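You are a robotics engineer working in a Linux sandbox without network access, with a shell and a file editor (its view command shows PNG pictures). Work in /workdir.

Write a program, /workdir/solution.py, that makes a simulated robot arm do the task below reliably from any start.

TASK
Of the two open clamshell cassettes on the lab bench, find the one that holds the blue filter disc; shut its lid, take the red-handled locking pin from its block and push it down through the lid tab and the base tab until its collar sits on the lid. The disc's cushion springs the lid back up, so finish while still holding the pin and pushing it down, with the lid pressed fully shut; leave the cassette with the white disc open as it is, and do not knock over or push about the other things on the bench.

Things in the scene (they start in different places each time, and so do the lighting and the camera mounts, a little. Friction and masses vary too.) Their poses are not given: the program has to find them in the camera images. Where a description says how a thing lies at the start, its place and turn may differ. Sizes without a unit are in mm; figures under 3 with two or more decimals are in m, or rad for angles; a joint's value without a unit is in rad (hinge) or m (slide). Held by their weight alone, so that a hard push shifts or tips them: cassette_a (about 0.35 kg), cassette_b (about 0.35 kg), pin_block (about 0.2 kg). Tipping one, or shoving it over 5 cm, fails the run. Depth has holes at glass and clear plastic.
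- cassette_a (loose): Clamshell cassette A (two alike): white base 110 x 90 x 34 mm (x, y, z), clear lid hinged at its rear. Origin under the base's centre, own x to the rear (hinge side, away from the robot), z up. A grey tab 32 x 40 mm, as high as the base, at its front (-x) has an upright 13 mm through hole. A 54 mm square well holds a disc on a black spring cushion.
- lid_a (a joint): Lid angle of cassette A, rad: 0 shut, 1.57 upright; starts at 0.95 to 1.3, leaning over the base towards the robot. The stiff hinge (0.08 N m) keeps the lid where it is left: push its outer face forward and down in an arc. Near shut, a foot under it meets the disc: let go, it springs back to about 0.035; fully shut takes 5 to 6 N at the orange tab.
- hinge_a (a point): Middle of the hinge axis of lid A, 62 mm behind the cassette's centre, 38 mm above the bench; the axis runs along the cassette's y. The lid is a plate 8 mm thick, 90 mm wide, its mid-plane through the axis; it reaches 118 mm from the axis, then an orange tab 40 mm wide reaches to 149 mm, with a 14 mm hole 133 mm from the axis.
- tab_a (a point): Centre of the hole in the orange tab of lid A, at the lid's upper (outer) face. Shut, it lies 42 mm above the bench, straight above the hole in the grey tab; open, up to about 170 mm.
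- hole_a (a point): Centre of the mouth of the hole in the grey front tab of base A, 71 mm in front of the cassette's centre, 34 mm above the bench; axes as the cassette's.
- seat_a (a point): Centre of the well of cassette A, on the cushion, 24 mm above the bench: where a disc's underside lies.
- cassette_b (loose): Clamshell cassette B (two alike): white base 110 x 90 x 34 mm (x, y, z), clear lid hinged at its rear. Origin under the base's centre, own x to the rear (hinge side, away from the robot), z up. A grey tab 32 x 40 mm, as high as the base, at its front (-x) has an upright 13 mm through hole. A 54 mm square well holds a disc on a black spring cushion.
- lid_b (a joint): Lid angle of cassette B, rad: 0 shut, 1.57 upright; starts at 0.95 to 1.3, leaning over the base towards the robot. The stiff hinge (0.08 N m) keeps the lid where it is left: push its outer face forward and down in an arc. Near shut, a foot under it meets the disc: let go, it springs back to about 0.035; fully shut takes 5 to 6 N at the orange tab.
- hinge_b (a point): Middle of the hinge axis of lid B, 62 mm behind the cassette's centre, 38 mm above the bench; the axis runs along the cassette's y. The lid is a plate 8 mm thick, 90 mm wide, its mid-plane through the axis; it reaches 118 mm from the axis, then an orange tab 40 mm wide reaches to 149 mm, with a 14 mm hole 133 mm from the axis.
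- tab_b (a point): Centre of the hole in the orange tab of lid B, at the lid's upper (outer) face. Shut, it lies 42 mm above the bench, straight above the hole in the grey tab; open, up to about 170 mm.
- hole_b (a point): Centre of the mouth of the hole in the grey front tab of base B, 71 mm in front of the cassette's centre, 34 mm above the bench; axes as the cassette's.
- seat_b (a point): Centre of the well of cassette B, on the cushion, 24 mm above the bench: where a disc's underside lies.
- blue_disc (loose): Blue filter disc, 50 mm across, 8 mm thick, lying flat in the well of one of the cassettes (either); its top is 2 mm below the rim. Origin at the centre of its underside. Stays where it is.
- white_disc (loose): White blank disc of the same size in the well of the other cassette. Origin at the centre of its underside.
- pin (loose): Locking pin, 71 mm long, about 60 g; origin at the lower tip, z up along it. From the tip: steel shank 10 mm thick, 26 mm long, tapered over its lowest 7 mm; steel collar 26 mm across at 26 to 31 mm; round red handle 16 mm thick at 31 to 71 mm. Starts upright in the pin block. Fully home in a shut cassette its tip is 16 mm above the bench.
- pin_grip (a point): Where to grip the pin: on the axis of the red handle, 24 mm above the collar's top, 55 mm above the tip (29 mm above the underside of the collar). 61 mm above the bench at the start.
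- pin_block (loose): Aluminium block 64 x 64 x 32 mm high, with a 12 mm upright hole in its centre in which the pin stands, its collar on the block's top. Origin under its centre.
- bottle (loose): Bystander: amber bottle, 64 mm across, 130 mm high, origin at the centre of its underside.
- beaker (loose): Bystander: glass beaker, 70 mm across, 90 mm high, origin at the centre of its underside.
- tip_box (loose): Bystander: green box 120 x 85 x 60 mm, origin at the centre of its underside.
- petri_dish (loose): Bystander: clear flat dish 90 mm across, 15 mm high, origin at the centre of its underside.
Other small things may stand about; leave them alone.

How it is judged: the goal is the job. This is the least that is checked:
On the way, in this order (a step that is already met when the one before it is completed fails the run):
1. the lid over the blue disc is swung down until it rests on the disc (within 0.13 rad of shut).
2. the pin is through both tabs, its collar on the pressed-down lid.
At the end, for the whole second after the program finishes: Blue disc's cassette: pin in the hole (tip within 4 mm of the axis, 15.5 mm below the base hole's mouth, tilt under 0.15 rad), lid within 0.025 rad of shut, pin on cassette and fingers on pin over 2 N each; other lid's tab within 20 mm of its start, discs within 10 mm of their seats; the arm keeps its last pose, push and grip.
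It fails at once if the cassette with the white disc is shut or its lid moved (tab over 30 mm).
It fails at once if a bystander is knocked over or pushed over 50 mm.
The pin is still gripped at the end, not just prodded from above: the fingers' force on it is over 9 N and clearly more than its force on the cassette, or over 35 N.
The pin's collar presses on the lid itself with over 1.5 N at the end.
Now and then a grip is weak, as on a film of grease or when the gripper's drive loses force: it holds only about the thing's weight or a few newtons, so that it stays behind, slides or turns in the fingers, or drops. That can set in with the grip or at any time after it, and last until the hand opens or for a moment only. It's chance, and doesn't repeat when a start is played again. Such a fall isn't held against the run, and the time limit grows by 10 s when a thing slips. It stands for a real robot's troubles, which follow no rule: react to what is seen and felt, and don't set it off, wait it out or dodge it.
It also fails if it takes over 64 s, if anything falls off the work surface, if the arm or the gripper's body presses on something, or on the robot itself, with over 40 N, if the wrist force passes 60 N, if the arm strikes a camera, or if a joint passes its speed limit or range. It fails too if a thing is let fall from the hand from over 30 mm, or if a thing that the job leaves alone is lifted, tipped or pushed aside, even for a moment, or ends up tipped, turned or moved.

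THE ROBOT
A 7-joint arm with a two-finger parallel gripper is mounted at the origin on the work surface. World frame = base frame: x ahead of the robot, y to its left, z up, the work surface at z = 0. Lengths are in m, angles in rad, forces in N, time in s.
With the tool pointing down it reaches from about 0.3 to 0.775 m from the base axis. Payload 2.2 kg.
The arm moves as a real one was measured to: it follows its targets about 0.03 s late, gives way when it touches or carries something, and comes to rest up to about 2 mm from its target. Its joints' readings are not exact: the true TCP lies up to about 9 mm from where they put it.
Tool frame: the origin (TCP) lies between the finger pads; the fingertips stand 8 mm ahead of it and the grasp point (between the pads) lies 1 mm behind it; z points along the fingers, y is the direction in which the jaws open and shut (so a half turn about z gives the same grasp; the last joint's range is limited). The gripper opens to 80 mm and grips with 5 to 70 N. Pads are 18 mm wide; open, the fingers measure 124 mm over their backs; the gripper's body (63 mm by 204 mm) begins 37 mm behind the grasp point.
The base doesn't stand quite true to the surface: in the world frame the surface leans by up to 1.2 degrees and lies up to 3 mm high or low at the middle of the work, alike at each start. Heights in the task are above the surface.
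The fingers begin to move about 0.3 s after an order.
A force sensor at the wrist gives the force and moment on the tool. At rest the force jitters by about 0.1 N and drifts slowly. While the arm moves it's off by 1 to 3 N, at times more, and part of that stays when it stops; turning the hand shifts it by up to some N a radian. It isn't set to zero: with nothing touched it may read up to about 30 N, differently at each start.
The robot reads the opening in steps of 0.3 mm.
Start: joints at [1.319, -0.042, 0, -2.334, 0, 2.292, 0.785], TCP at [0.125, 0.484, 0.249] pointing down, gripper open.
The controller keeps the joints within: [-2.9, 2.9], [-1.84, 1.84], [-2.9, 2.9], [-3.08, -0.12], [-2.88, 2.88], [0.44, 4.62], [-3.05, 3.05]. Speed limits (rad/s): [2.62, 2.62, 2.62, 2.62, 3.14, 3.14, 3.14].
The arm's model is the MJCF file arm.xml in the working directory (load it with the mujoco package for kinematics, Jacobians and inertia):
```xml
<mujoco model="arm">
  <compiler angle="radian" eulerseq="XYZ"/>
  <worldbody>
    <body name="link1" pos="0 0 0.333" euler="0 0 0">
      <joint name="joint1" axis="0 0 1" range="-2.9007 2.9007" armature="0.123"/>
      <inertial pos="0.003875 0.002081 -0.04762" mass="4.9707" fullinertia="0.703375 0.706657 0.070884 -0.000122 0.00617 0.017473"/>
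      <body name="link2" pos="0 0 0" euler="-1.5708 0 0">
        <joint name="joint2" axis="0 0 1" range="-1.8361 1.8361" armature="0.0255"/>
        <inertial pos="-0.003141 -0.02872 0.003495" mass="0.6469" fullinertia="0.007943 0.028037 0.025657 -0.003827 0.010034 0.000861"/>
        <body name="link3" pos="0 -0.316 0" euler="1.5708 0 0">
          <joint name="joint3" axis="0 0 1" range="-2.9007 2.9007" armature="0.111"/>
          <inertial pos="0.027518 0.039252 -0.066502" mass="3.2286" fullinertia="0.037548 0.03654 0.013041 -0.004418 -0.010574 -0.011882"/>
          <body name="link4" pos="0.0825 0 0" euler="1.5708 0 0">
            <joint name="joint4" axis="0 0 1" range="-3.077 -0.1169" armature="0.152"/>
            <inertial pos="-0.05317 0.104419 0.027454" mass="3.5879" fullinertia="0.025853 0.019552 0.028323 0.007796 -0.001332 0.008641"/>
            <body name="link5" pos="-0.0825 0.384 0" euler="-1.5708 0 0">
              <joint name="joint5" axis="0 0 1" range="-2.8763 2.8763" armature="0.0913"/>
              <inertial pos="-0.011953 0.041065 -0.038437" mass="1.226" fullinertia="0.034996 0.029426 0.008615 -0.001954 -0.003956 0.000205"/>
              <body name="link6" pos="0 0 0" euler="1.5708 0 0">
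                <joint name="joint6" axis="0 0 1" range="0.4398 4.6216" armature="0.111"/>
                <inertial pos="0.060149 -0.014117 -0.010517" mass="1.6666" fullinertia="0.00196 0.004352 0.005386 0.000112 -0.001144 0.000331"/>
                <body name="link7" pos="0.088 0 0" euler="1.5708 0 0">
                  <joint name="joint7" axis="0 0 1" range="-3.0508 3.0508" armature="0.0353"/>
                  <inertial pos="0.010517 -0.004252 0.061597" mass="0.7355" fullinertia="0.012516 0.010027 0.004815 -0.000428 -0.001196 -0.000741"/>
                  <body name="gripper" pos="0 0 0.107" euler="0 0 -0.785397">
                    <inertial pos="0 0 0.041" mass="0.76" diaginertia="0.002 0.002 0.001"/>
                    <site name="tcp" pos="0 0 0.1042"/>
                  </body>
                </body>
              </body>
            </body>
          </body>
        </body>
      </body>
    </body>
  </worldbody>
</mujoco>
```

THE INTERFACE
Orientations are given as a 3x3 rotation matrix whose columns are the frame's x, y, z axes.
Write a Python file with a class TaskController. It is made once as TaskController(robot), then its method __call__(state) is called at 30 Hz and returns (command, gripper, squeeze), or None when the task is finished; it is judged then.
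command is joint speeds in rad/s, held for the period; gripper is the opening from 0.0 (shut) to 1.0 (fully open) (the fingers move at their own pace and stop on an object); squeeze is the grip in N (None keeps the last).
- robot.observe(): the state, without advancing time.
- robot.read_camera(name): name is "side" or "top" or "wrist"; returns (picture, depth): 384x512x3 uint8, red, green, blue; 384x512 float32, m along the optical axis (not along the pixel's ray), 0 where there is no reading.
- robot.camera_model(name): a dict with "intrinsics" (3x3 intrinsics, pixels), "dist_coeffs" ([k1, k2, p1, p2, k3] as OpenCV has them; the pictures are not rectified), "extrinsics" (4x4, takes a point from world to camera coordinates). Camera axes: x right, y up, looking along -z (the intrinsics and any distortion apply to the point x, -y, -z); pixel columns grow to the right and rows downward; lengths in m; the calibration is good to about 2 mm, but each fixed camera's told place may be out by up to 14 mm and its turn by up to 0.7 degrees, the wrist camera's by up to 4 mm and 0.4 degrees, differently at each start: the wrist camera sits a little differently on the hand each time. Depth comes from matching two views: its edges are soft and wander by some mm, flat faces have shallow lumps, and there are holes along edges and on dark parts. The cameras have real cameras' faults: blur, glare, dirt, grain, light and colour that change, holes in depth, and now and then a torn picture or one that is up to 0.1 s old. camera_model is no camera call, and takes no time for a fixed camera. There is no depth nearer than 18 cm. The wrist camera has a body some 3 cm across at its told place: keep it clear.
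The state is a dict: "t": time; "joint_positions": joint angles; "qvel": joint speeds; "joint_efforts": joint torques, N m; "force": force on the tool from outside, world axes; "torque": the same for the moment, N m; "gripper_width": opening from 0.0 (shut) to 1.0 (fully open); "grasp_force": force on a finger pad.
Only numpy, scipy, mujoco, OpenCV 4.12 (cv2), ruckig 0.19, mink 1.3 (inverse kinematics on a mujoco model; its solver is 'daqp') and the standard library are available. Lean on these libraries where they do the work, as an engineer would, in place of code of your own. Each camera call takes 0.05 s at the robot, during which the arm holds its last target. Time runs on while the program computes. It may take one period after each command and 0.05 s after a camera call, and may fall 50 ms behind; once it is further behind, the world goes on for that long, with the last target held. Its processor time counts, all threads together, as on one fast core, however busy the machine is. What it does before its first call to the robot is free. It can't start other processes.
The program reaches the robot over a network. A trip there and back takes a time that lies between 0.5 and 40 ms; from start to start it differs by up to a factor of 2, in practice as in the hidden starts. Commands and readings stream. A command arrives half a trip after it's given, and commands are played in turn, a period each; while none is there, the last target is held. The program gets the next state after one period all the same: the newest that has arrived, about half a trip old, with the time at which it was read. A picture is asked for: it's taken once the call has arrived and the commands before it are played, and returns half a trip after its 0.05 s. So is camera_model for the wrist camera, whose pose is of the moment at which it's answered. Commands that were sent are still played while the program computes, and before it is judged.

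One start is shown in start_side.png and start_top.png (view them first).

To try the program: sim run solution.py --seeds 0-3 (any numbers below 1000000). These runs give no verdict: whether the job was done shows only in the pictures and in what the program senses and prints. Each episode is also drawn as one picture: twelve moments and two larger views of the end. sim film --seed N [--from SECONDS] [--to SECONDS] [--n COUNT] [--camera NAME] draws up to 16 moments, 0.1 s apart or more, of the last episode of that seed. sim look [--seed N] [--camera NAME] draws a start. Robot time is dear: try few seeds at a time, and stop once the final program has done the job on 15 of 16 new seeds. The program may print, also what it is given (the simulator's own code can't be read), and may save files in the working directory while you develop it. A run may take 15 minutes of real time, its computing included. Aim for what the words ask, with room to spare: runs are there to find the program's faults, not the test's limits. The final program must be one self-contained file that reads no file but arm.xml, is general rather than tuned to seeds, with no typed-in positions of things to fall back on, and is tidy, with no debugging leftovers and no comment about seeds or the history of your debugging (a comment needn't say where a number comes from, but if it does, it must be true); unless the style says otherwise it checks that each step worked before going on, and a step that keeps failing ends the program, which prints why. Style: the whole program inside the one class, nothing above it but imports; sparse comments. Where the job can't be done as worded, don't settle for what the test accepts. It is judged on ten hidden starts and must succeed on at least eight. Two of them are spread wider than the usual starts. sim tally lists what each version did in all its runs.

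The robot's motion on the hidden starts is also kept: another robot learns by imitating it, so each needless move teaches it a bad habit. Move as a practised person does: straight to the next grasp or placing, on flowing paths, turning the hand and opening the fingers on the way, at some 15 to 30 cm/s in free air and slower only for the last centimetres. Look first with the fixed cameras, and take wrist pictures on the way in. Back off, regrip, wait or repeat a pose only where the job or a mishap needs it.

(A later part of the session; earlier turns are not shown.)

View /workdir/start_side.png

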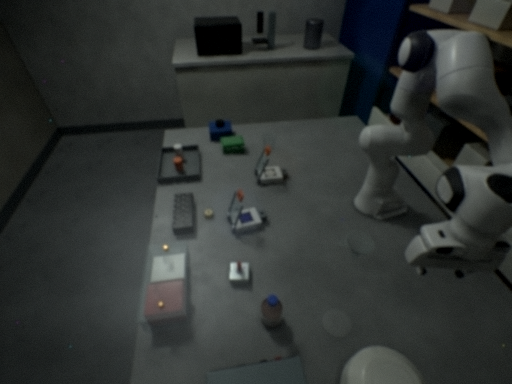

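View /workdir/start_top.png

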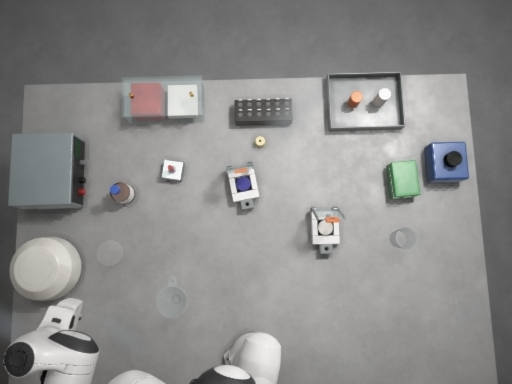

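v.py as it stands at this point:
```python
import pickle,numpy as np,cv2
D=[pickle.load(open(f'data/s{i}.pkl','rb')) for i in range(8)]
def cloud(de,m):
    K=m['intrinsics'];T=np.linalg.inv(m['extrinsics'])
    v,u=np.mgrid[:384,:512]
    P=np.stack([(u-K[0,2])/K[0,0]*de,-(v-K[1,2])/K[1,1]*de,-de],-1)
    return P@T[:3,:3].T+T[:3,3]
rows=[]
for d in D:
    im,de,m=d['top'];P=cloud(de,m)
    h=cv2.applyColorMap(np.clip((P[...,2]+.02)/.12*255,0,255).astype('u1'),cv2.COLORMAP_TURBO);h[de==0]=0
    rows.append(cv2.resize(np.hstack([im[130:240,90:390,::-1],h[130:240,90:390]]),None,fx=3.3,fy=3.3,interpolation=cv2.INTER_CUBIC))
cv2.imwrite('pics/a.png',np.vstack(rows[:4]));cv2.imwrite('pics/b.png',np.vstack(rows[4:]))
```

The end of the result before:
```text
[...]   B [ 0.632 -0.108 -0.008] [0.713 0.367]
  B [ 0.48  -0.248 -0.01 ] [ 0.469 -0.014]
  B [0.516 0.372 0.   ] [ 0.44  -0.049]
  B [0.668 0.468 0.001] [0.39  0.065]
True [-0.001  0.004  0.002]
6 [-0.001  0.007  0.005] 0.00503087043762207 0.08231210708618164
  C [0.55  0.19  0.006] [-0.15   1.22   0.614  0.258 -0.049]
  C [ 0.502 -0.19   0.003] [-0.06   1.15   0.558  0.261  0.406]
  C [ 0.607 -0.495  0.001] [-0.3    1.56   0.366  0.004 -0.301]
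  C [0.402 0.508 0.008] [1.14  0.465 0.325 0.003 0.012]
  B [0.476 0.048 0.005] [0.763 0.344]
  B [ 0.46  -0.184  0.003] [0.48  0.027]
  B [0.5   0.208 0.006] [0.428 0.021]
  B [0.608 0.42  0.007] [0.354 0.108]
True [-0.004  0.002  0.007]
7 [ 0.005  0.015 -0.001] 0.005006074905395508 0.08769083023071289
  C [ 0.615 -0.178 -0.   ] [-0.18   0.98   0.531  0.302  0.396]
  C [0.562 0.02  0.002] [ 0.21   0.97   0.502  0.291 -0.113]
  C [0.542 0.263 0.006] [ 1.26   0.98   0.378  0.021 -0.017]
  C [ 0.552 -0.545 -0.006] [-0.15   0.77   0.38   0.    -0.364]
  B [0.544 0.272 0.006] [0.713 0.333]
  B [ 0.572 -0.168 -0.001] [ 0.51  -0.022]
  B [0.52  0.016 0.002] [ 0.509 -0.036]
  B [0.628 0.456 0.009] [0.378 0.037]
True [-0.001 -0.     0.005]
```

```bash
cd /workdir; cat > logwrap.py <<'E'

import pickle, os, time
_Base=TaskController
class _Robot:
    def __init__(s,r,log): s.r=r; s.log=log
    def observe(s): return s.r.observe()
    def camera_model(s,n):
        m=s.r.camera_model(n); s.log['models'][n]=m; return m
    def read_camera(s,n):
        a=s.r.observe(); p=s.r.read_camera(n); b=s.r.observe()
        s.log['pics'].append(dict(name=n,im=p[0],de=p[1],before=a,after=b,tag=getattr(s.c,'tag',''),tick=len(s.log['ticks']),qt=s.c.config.q)); return p
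class TaskController(_Base):
    def __init__(s,robot):
        s.log=dict(pics=[],ticks=[],models={},notes=[]); r=_Robot(robot,s.log); r.c=s
        super().__init__(r)
    def __call__(s,st):
        t=time.process_time()
        try: out=super().__call__(st)
        except Exception:
            import traceback; print(traceback.format_exc()); out=None
        s.log['ticks'].append(dict(st=st,out=out,target=s.target(),qt=s.config.q,cpu=time.process_time()-t,tag=getattr(s,'tag','')))
        if out is None or (st['t']>62 and not s.log.get('late')):
            s.log['late']=1
            f='data/r%d.pkl'%os.getpid(); pickle.dump(s.log,open(f,'wb')); print('LOG',f)
        return out
E
cat > explore.py <<'E'

    def guarded(self, limit):
        zero=self.state['force'].copy()
        for i in range(150):
            if self.state['force'][2]-zero[2]>limit: break
            self.rest[2]-=0.0003
            yield
    def job(self):
        np.set_printoptions(precision=4,suppress=True,linewidth=160)
        self.add_lens('top');self.add_lens('wrist')
        v=self.look('top');self.survey(v);cs,bs=self.find_things(v)
        c=max(cs[:2],key=lambda k:k.blue);b=bs[0];top=c.frame.copy()
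        self.tag='start';self.look('wrist')
        self.opening=0
        yaw=self.yaw_of(c.frame)
        p=self.within(c.frame,[0.0,0,0.23])
        m=self.go(np.r_[p,yaw,0,0],0.28)
        self.tag='fly'
        for left in (0.9,0.55,0.2):
            yield from self.until(m,left); self.look('wrist')
        yield from self.until(m); yield from self.wait(0.4)
        self.tag='cass';v=self.look('wrist');self.survey(v)
        s,f=self.footprints(v,self.CASSETTE,c.frame[:2,3],(.04,.04),yaw+np.arange(-.12,.13,.03),.002)[0]
        a=self.lid_angle(v,f);print('top',top[:3,3],yaw,c.angle,'wrist',s,f[:3,3],self.yaw_of(f),a,v.plane)
        yaw=self.yaw_of(f);a=a[0]
        A=np.linspace(a+.12,0.08,30)
        P=self.within(f,self.on_lid(A,np.linspace(.128,.118,30),0,.004)+[.009,0,.008])
        P=np.c_[P,np.tile([yaw,0,0],(30,1))]
        q=P[0].copy();q[2]=self.goal()[2]
        yield from self.until(self.go(q,.2),.1)
        yield from self.until(self.go(P[0],.2),.15)
        self.tag='arc'
        yield from self.until(self.start(P,.15))
        yield from self.wait(.3)
        self.tag='press'
        yield from self.guarded(8)
        yield from self.wait(.5)
        print('lid touch',self.hand[:3,3],self.target(),f[2,3])
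        self.tag='lift'
        q=self.goal();q[2]=.26
        yield from self.until(self.go(q,.25),.3)
        self.opening=1
        pin=b.frame[:3,3]+f[:3,3]-top[:3,3]
        yield from self.until(self.go(np.r_[pin[:2],.26,yaw,0,0],.25),.3)
        yield from self.until(self.go(np.r_[pin[:2],.16,yaw,0,0],.25));yield from self.wait(.3)
        self.tag='pin';v=self.look('wrist');self.survey(v)
        s,g=self.footprints(v,self.BLOCK,pin[:2],(.03,.03),np.arange(0,1.57,.1),.0015)[0];print('pin',pin,s,g[:3,3],v.plane)
        for z in (.12,.09,.061):
            yield from self.until(self.go(np.r_[self.within(g,[0,0,z]),yaw,0,0],.2));yield from self.wait(.2);self.look('wrist')
        self.tag='grasp';self.opening=0;self.squeeze=40
        yield from self.wait(1.5);self.look('wrist')
        self.tag='carry'
        q=self.goal();q[2]=.27
        yield from self.until(self.go(q,.25),.3)
        yield from self.until(self.go(np.r_[self.within(f,[-.071,0,.27]),yaw,0,0],.25),.3)
        self.tag='hole'
        for z in (.19,.15,.125,.11):
            yield from self.until(self.go(np.r_[self.within(f,[-.071,0,z]),yaw,0,0],.2));yield from self.wait(.2);self.look('wrist')
        self.tag='insert'
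        yield from self.guarded(10)
        yield from self.wait(.5);self.look('wrist')
        print('end',self.hand[:3,3],self.target())
E
cat > run.sh <<'E'
#!/bin/bash
# usage: run.sh seeds file...   (concatenates, runs, renames logs)
s=$1; shift; cat "$@" logwrap.py > dev.py
sim run dev.py --seeds $s | tee last.txt
awk '/^seed/{s=$2; sub(":","",s)} /LOG/{print $2, "data/e" s ".pkl"}' last.txt | while read a b; do [ -f $a ] && mv $a $b; done
E
chmod +x run.sh; time ./run.sh 0-1 solution.py explore.py; ls pics . 
```

```text
seed 0: ran (29.72 s, 0.18 s of it while the program computed)
  peaks (forces smoothed over 0.04 s; joint_speed as a share of its limit): {'wrist_N': 9.81, 'joint_speed': 0.35}
  printed:
    top [ 0.6175 -0.015   0.0038] 0.0901046380317065 1.17 wrist 0.24614233 [ 0.6095  0.025  -0.0046] -0.029606028754286712 (np.float64(1.52), np.float32(0.0019130766)) [-0.0168  0.0173  0.0052]
    lid touch [0.5639 0.025  0.047 ] [ 0.5642  0.0253  0.0436 -0.0296  0.      0.    ] -0.004616847554410362
    pin [ 0.672   0.192  -0.0018] 0.5176095 [ 0.666   0.162  -0.0024] [-0.0139  0.0143  0.0046]
    end [0.5412 0.0247 0.0667] [ 0.5404  0.0252  0.0619 -0.0296  0.      0.    ]
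    LOG data/r2731.pkl
seed 1: ran (31.72 s, 0.13 s of it while the program computed)
  peaks (forces smoothed over 0.04 s; joint_speed as a share of its limit): {'wrist_N': 9.54, 'joint_speed': 0.3}
  printed:
    top [ 0.4925 -0.1525 -0.0002] -0.02972943586300891 1.25 wrist 0.3636318 [ 0.4885 -0.1625 -0.0063] 0.09057243955406616 (np.float64(1.29), np.float32(0.2086841)) [-0.0177  0.0173  0.0052]
    lid touch [ 0.4435 -0.1672  0.0453] [ 0.4434 -0.1677  0.0425  0.0906  0.      0.    ] -0.0062815830920078
    pin [0.552  0.33   0.0064] 0.8088088 [0.5625 0.3165 0.0011] [-0.0131  0.0078  0.006 ]
    end [ 0.4205 -0.1715  0.0654] [ 0.4197 -0.1708  0.0613  0.0906  0.      0.    ]
    LOG data/r2732.pkl
seed 0 drawn, picture: /workdir/pics/film_10_0.png
seed 1 drawn, picture: /workdir/pics/film_10_1.png
2 run
.:
arm.xml
data
dev.py
explore.py
grab.py
last.txt
logwrap.py
off.py
pics
run.sh
solution.py
start_side.png
start_top.png
v.py

pics:
a.png
b.png
film_10_0.png
film_10_1.png
side.png
top.png
wrist.png

real	0m42.488s
user	0m0.041s
sys	0m0.017s
```

```bash
cd /workdir; cat > v.py <<'E'
import pickle,numpy as np,cv2,sys
for s in sys.argv[1:]:
    L=pickle.load(open(f'data/e{s}.pkl','rb'))
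    ims=[]
    for p in L['pics']:
        if p['name']!='wrist':continue
        im=p['im'][...,::-1].copy();cv2.putText(im,'%s %.2f'%(p['tag'],p['after']['t']),(5,20),0,.6,(0,255,255),1);ims.append(im)
        if p['tag'] in('cass','pin') and len(ims)<8:
            h=cv2.applyColorMap(np.clip((p['de']-.15)/.25*255,0,255).astype('u1'),cv2.COLORMAP_TURBO);h[p['de']==0]=0;ims.append(h)
    while len(ims)%4: ims.append(ims[0]*0)
    cv2.imwrite(f'pics/w{s}.png',np.vstack([np.hstack(ims[i:i+4]) for i in range(0,len(ims),4)]))
E
python v.py 0 1
```

View /workdir/pics/w0.png

View /workdir/pics/w1.png

View /workdir/pics/film_10_1.png

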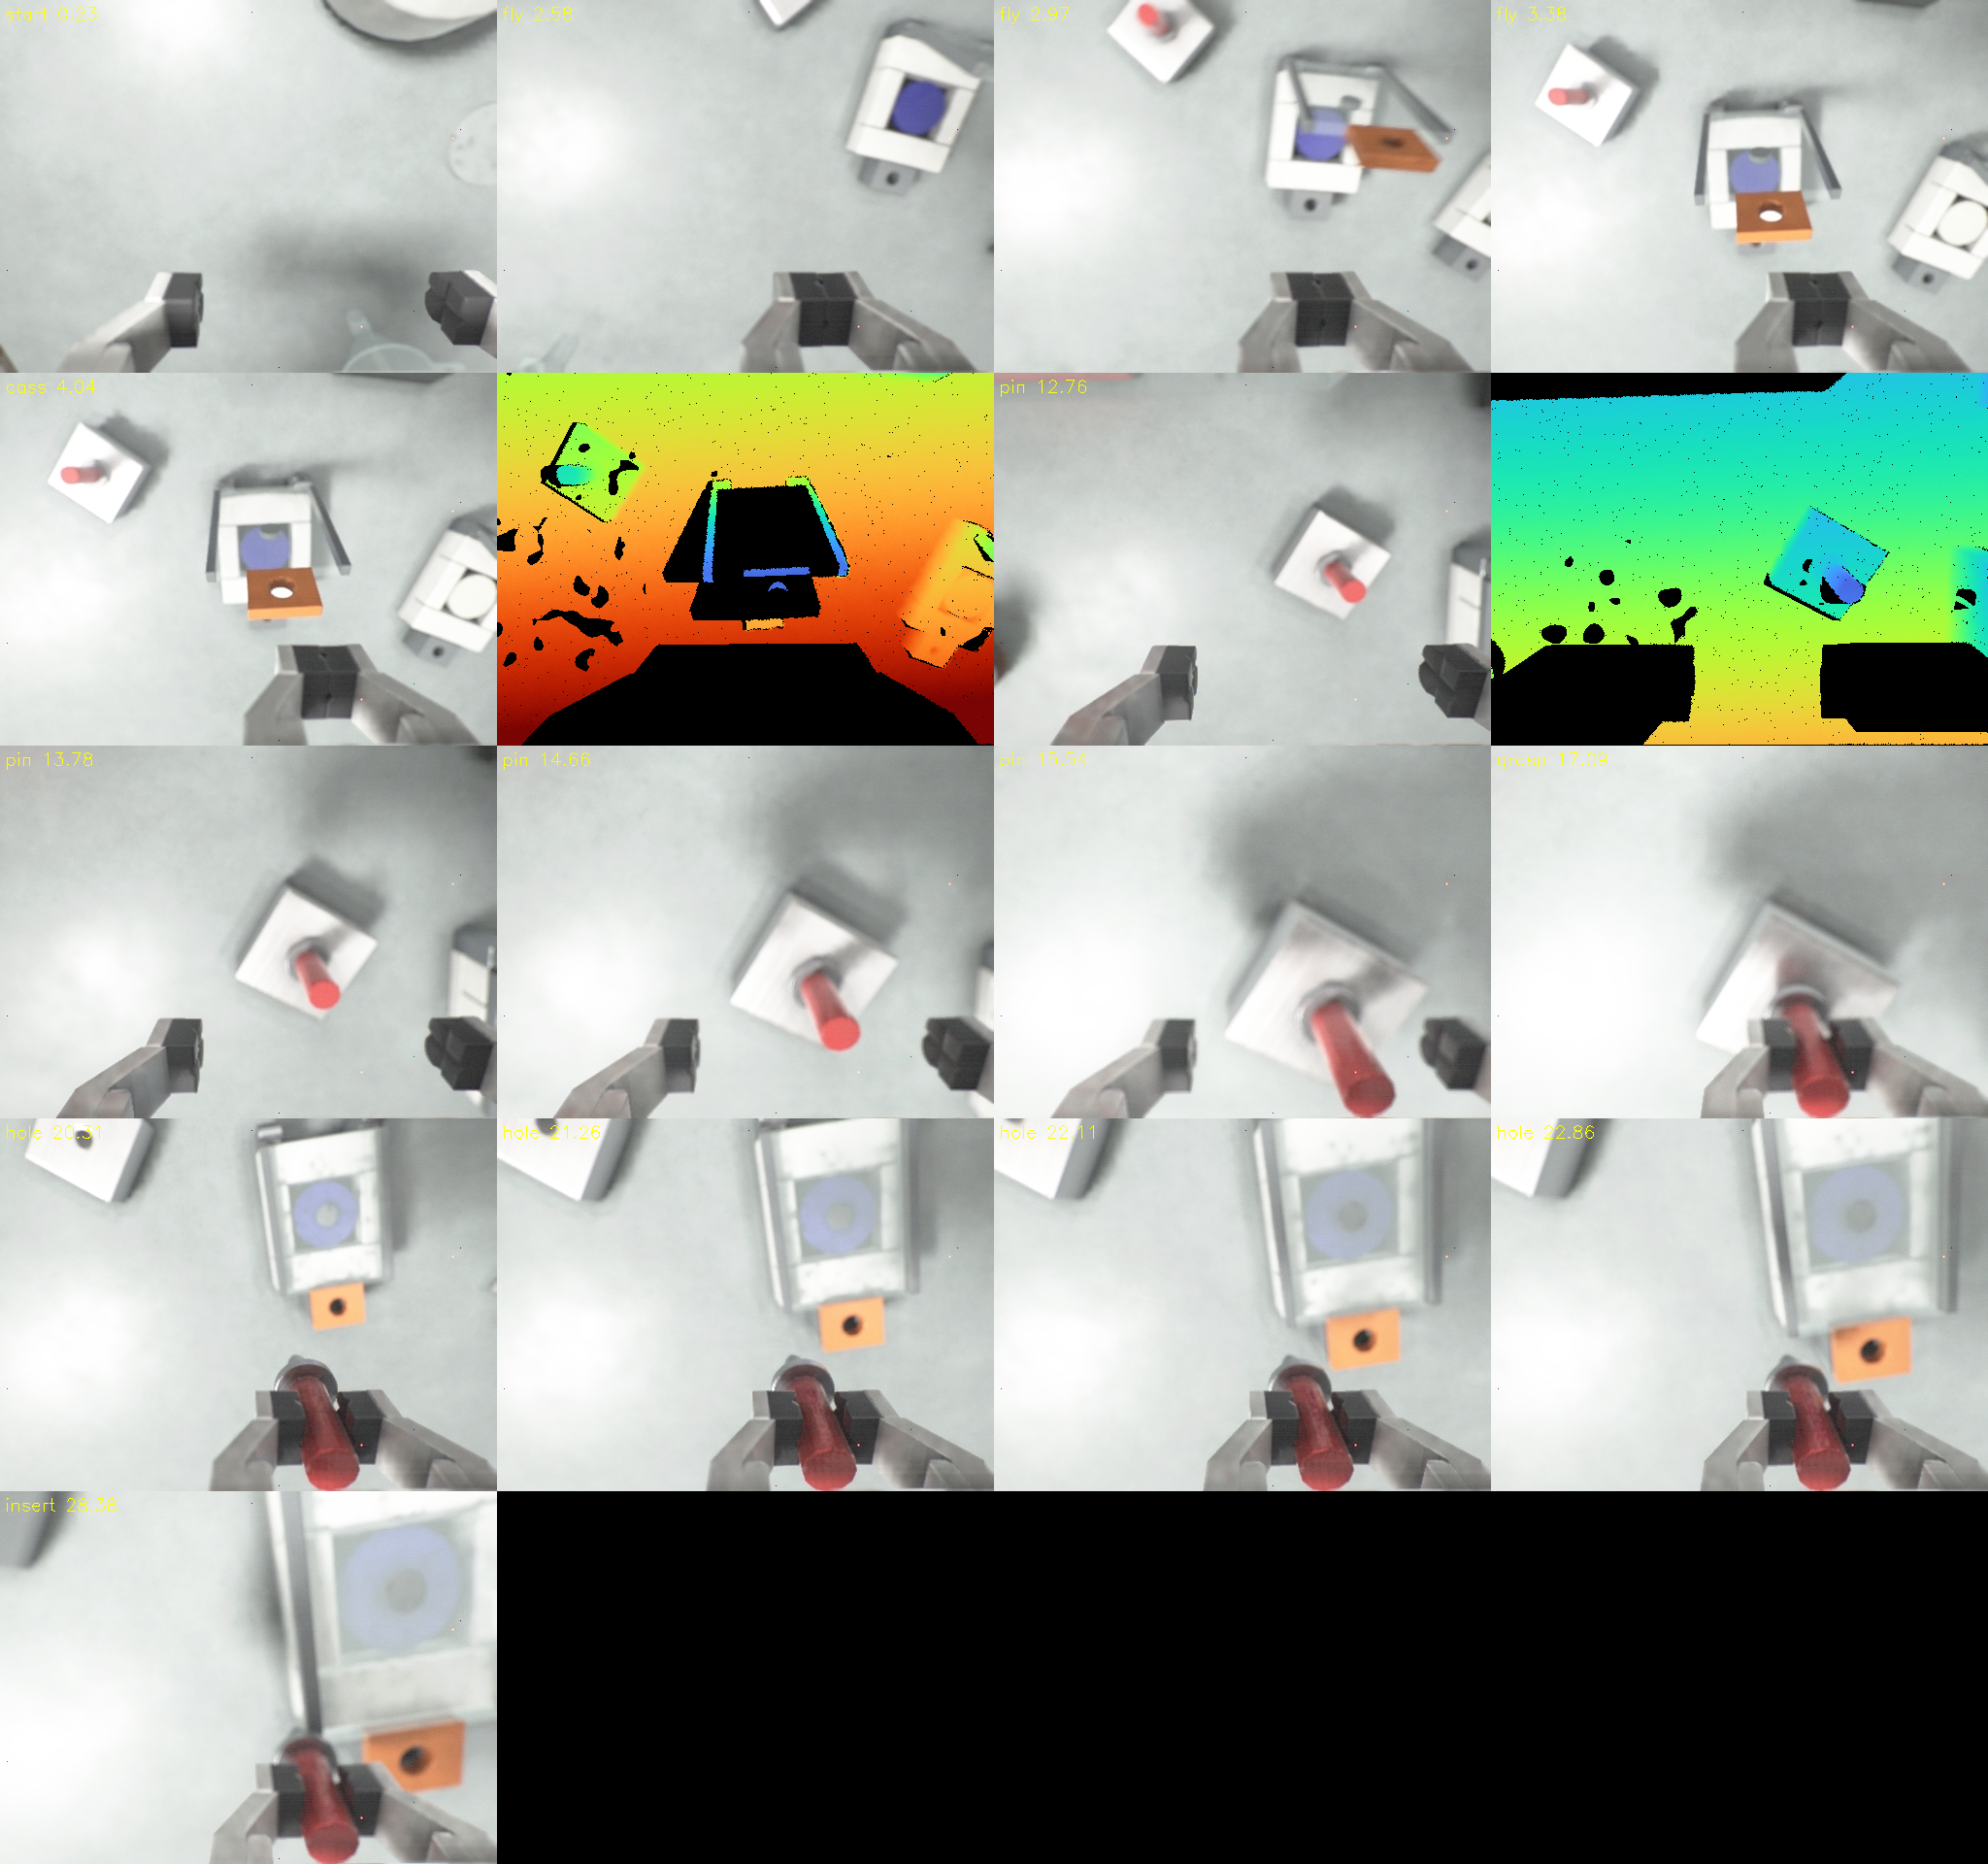

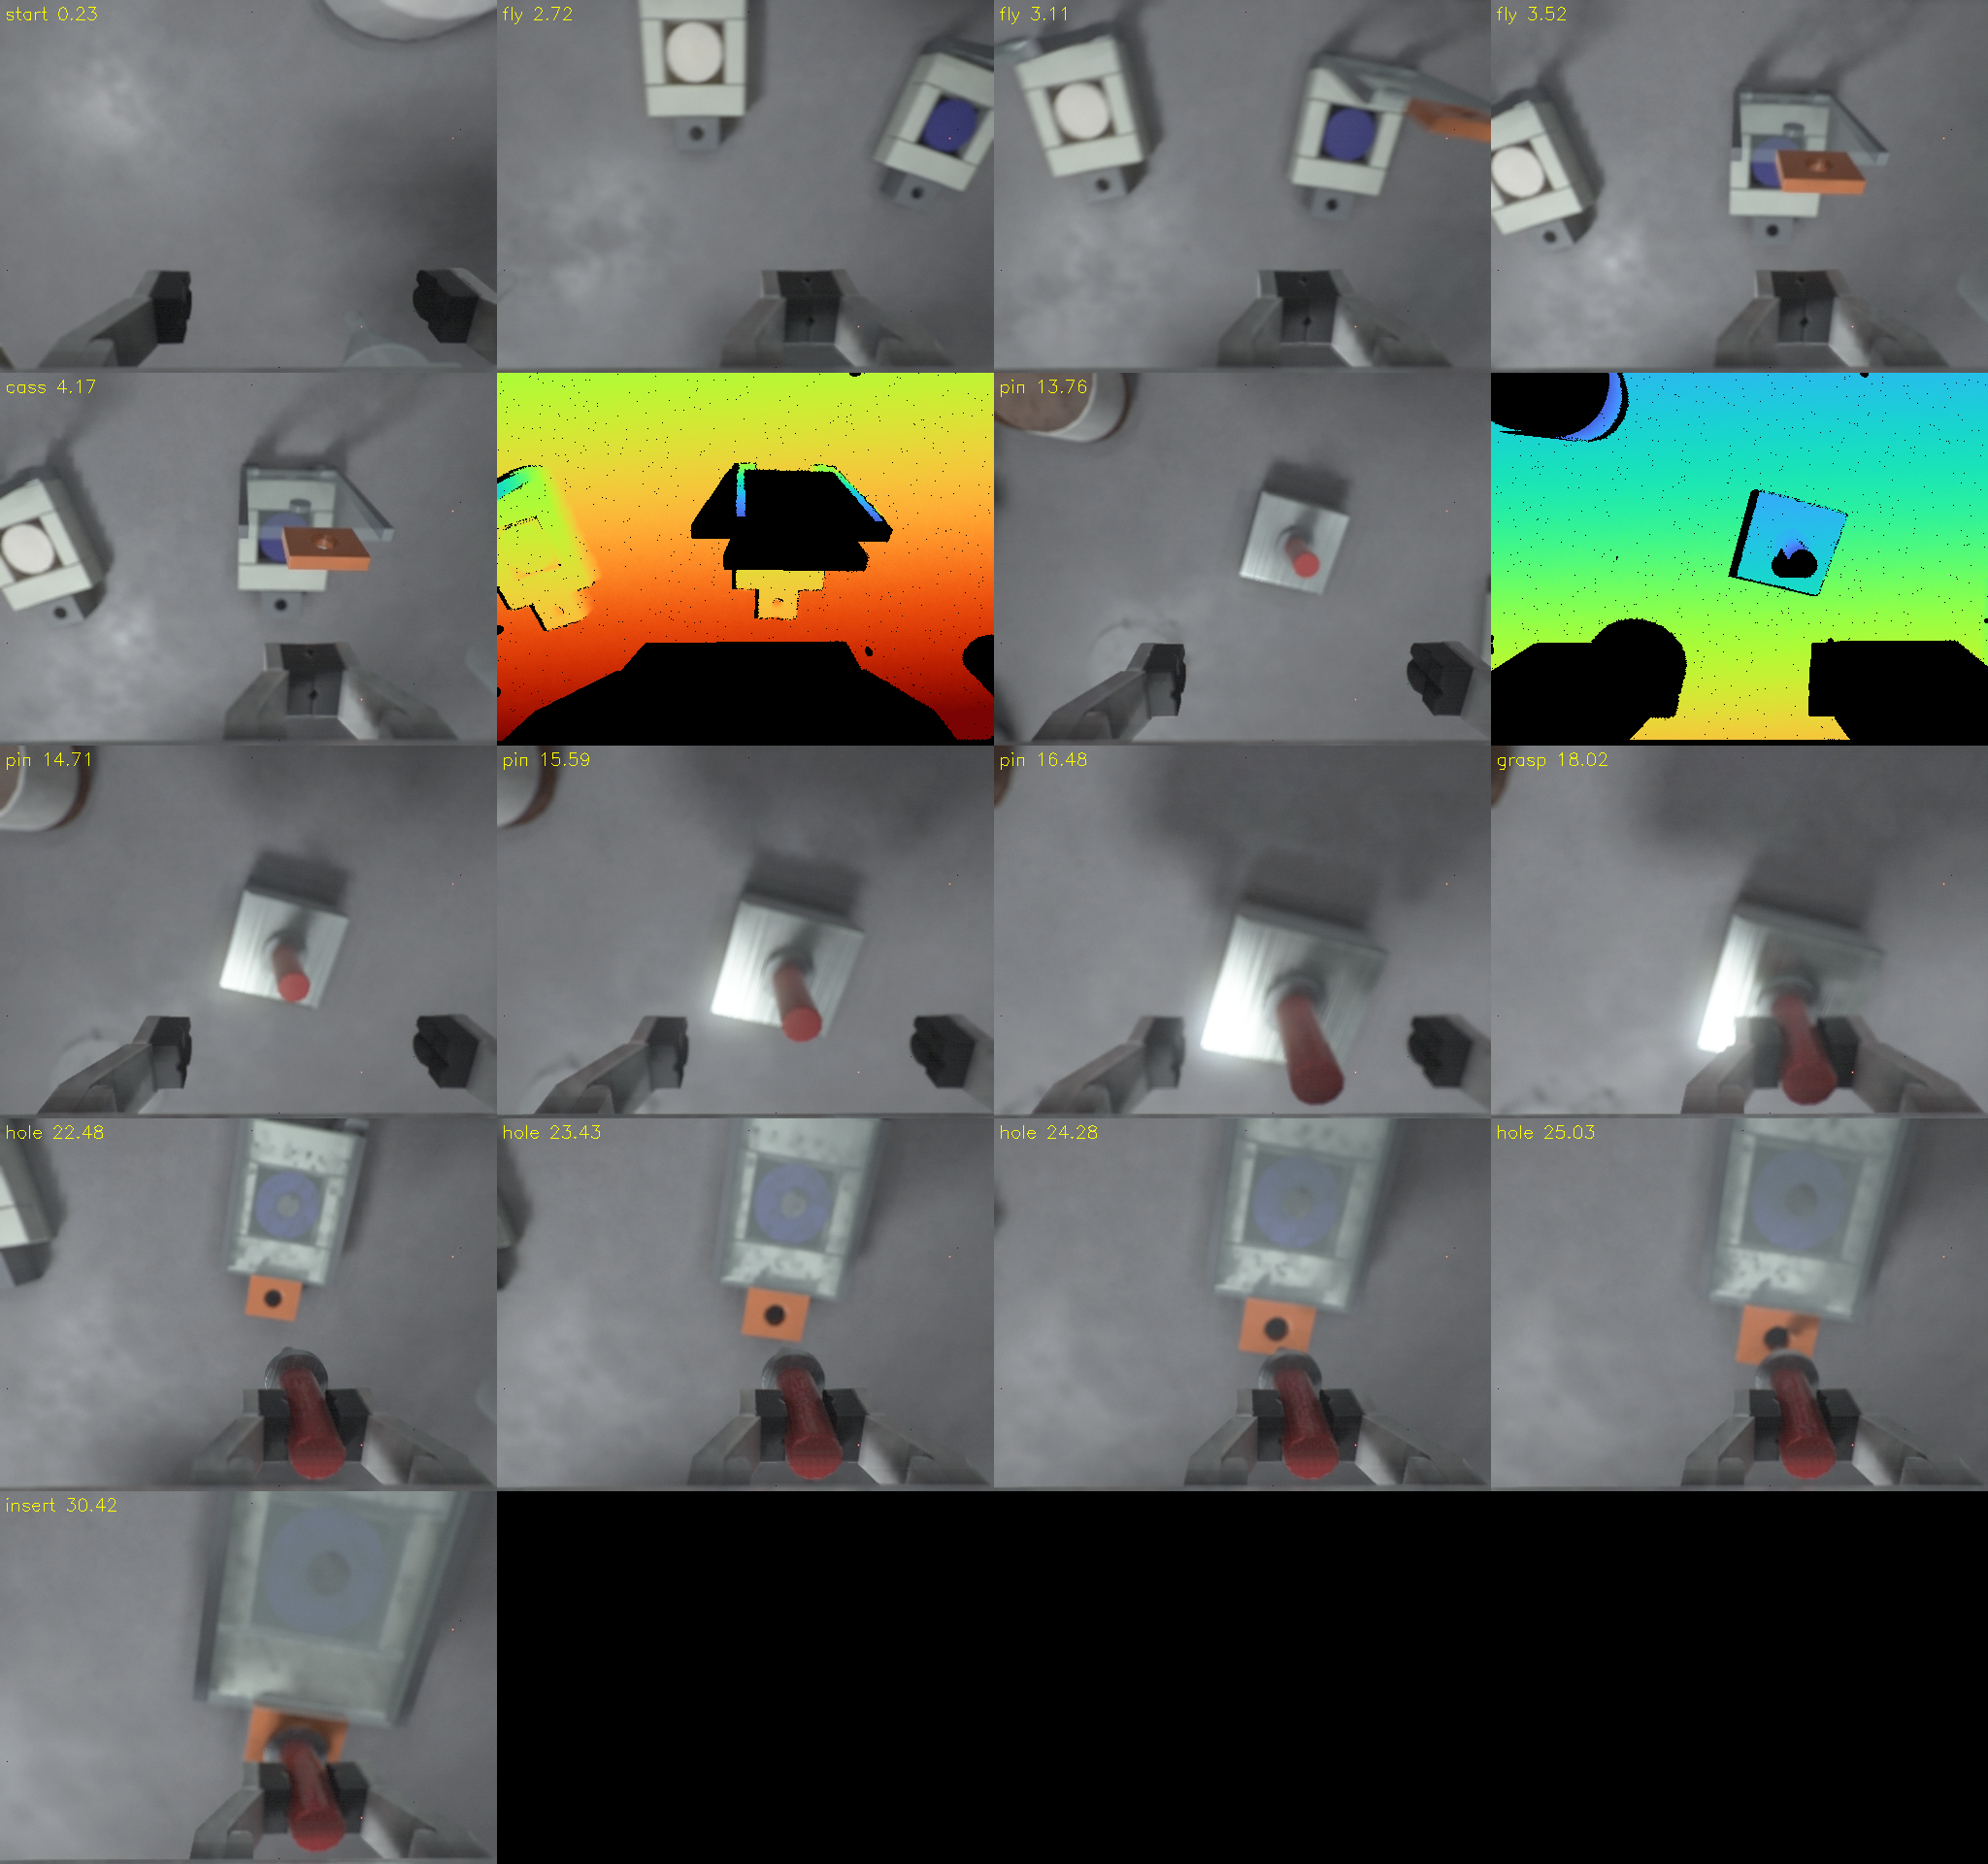

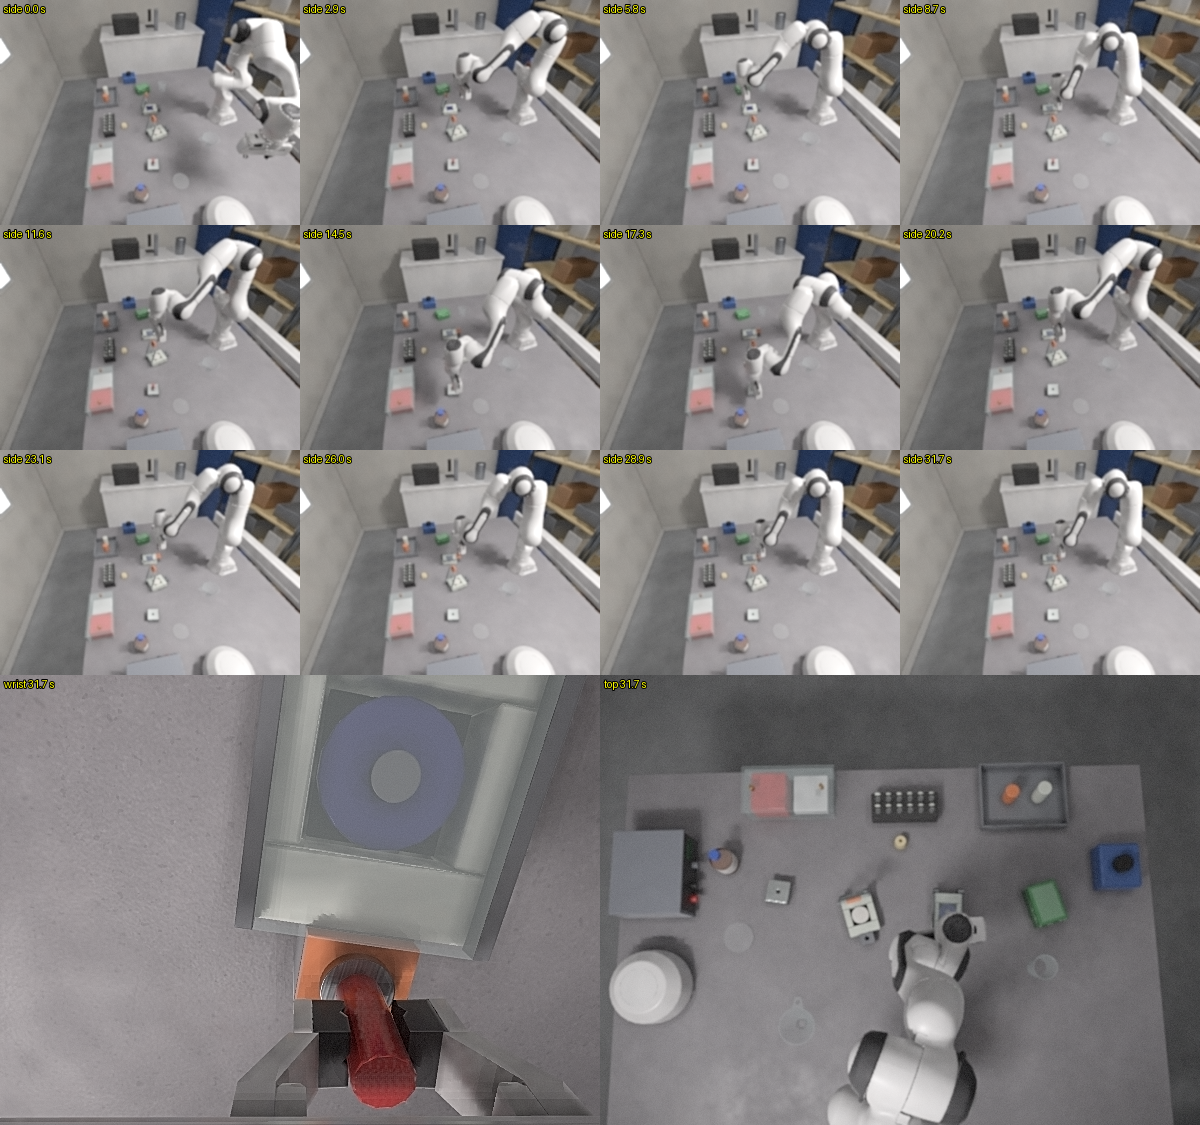

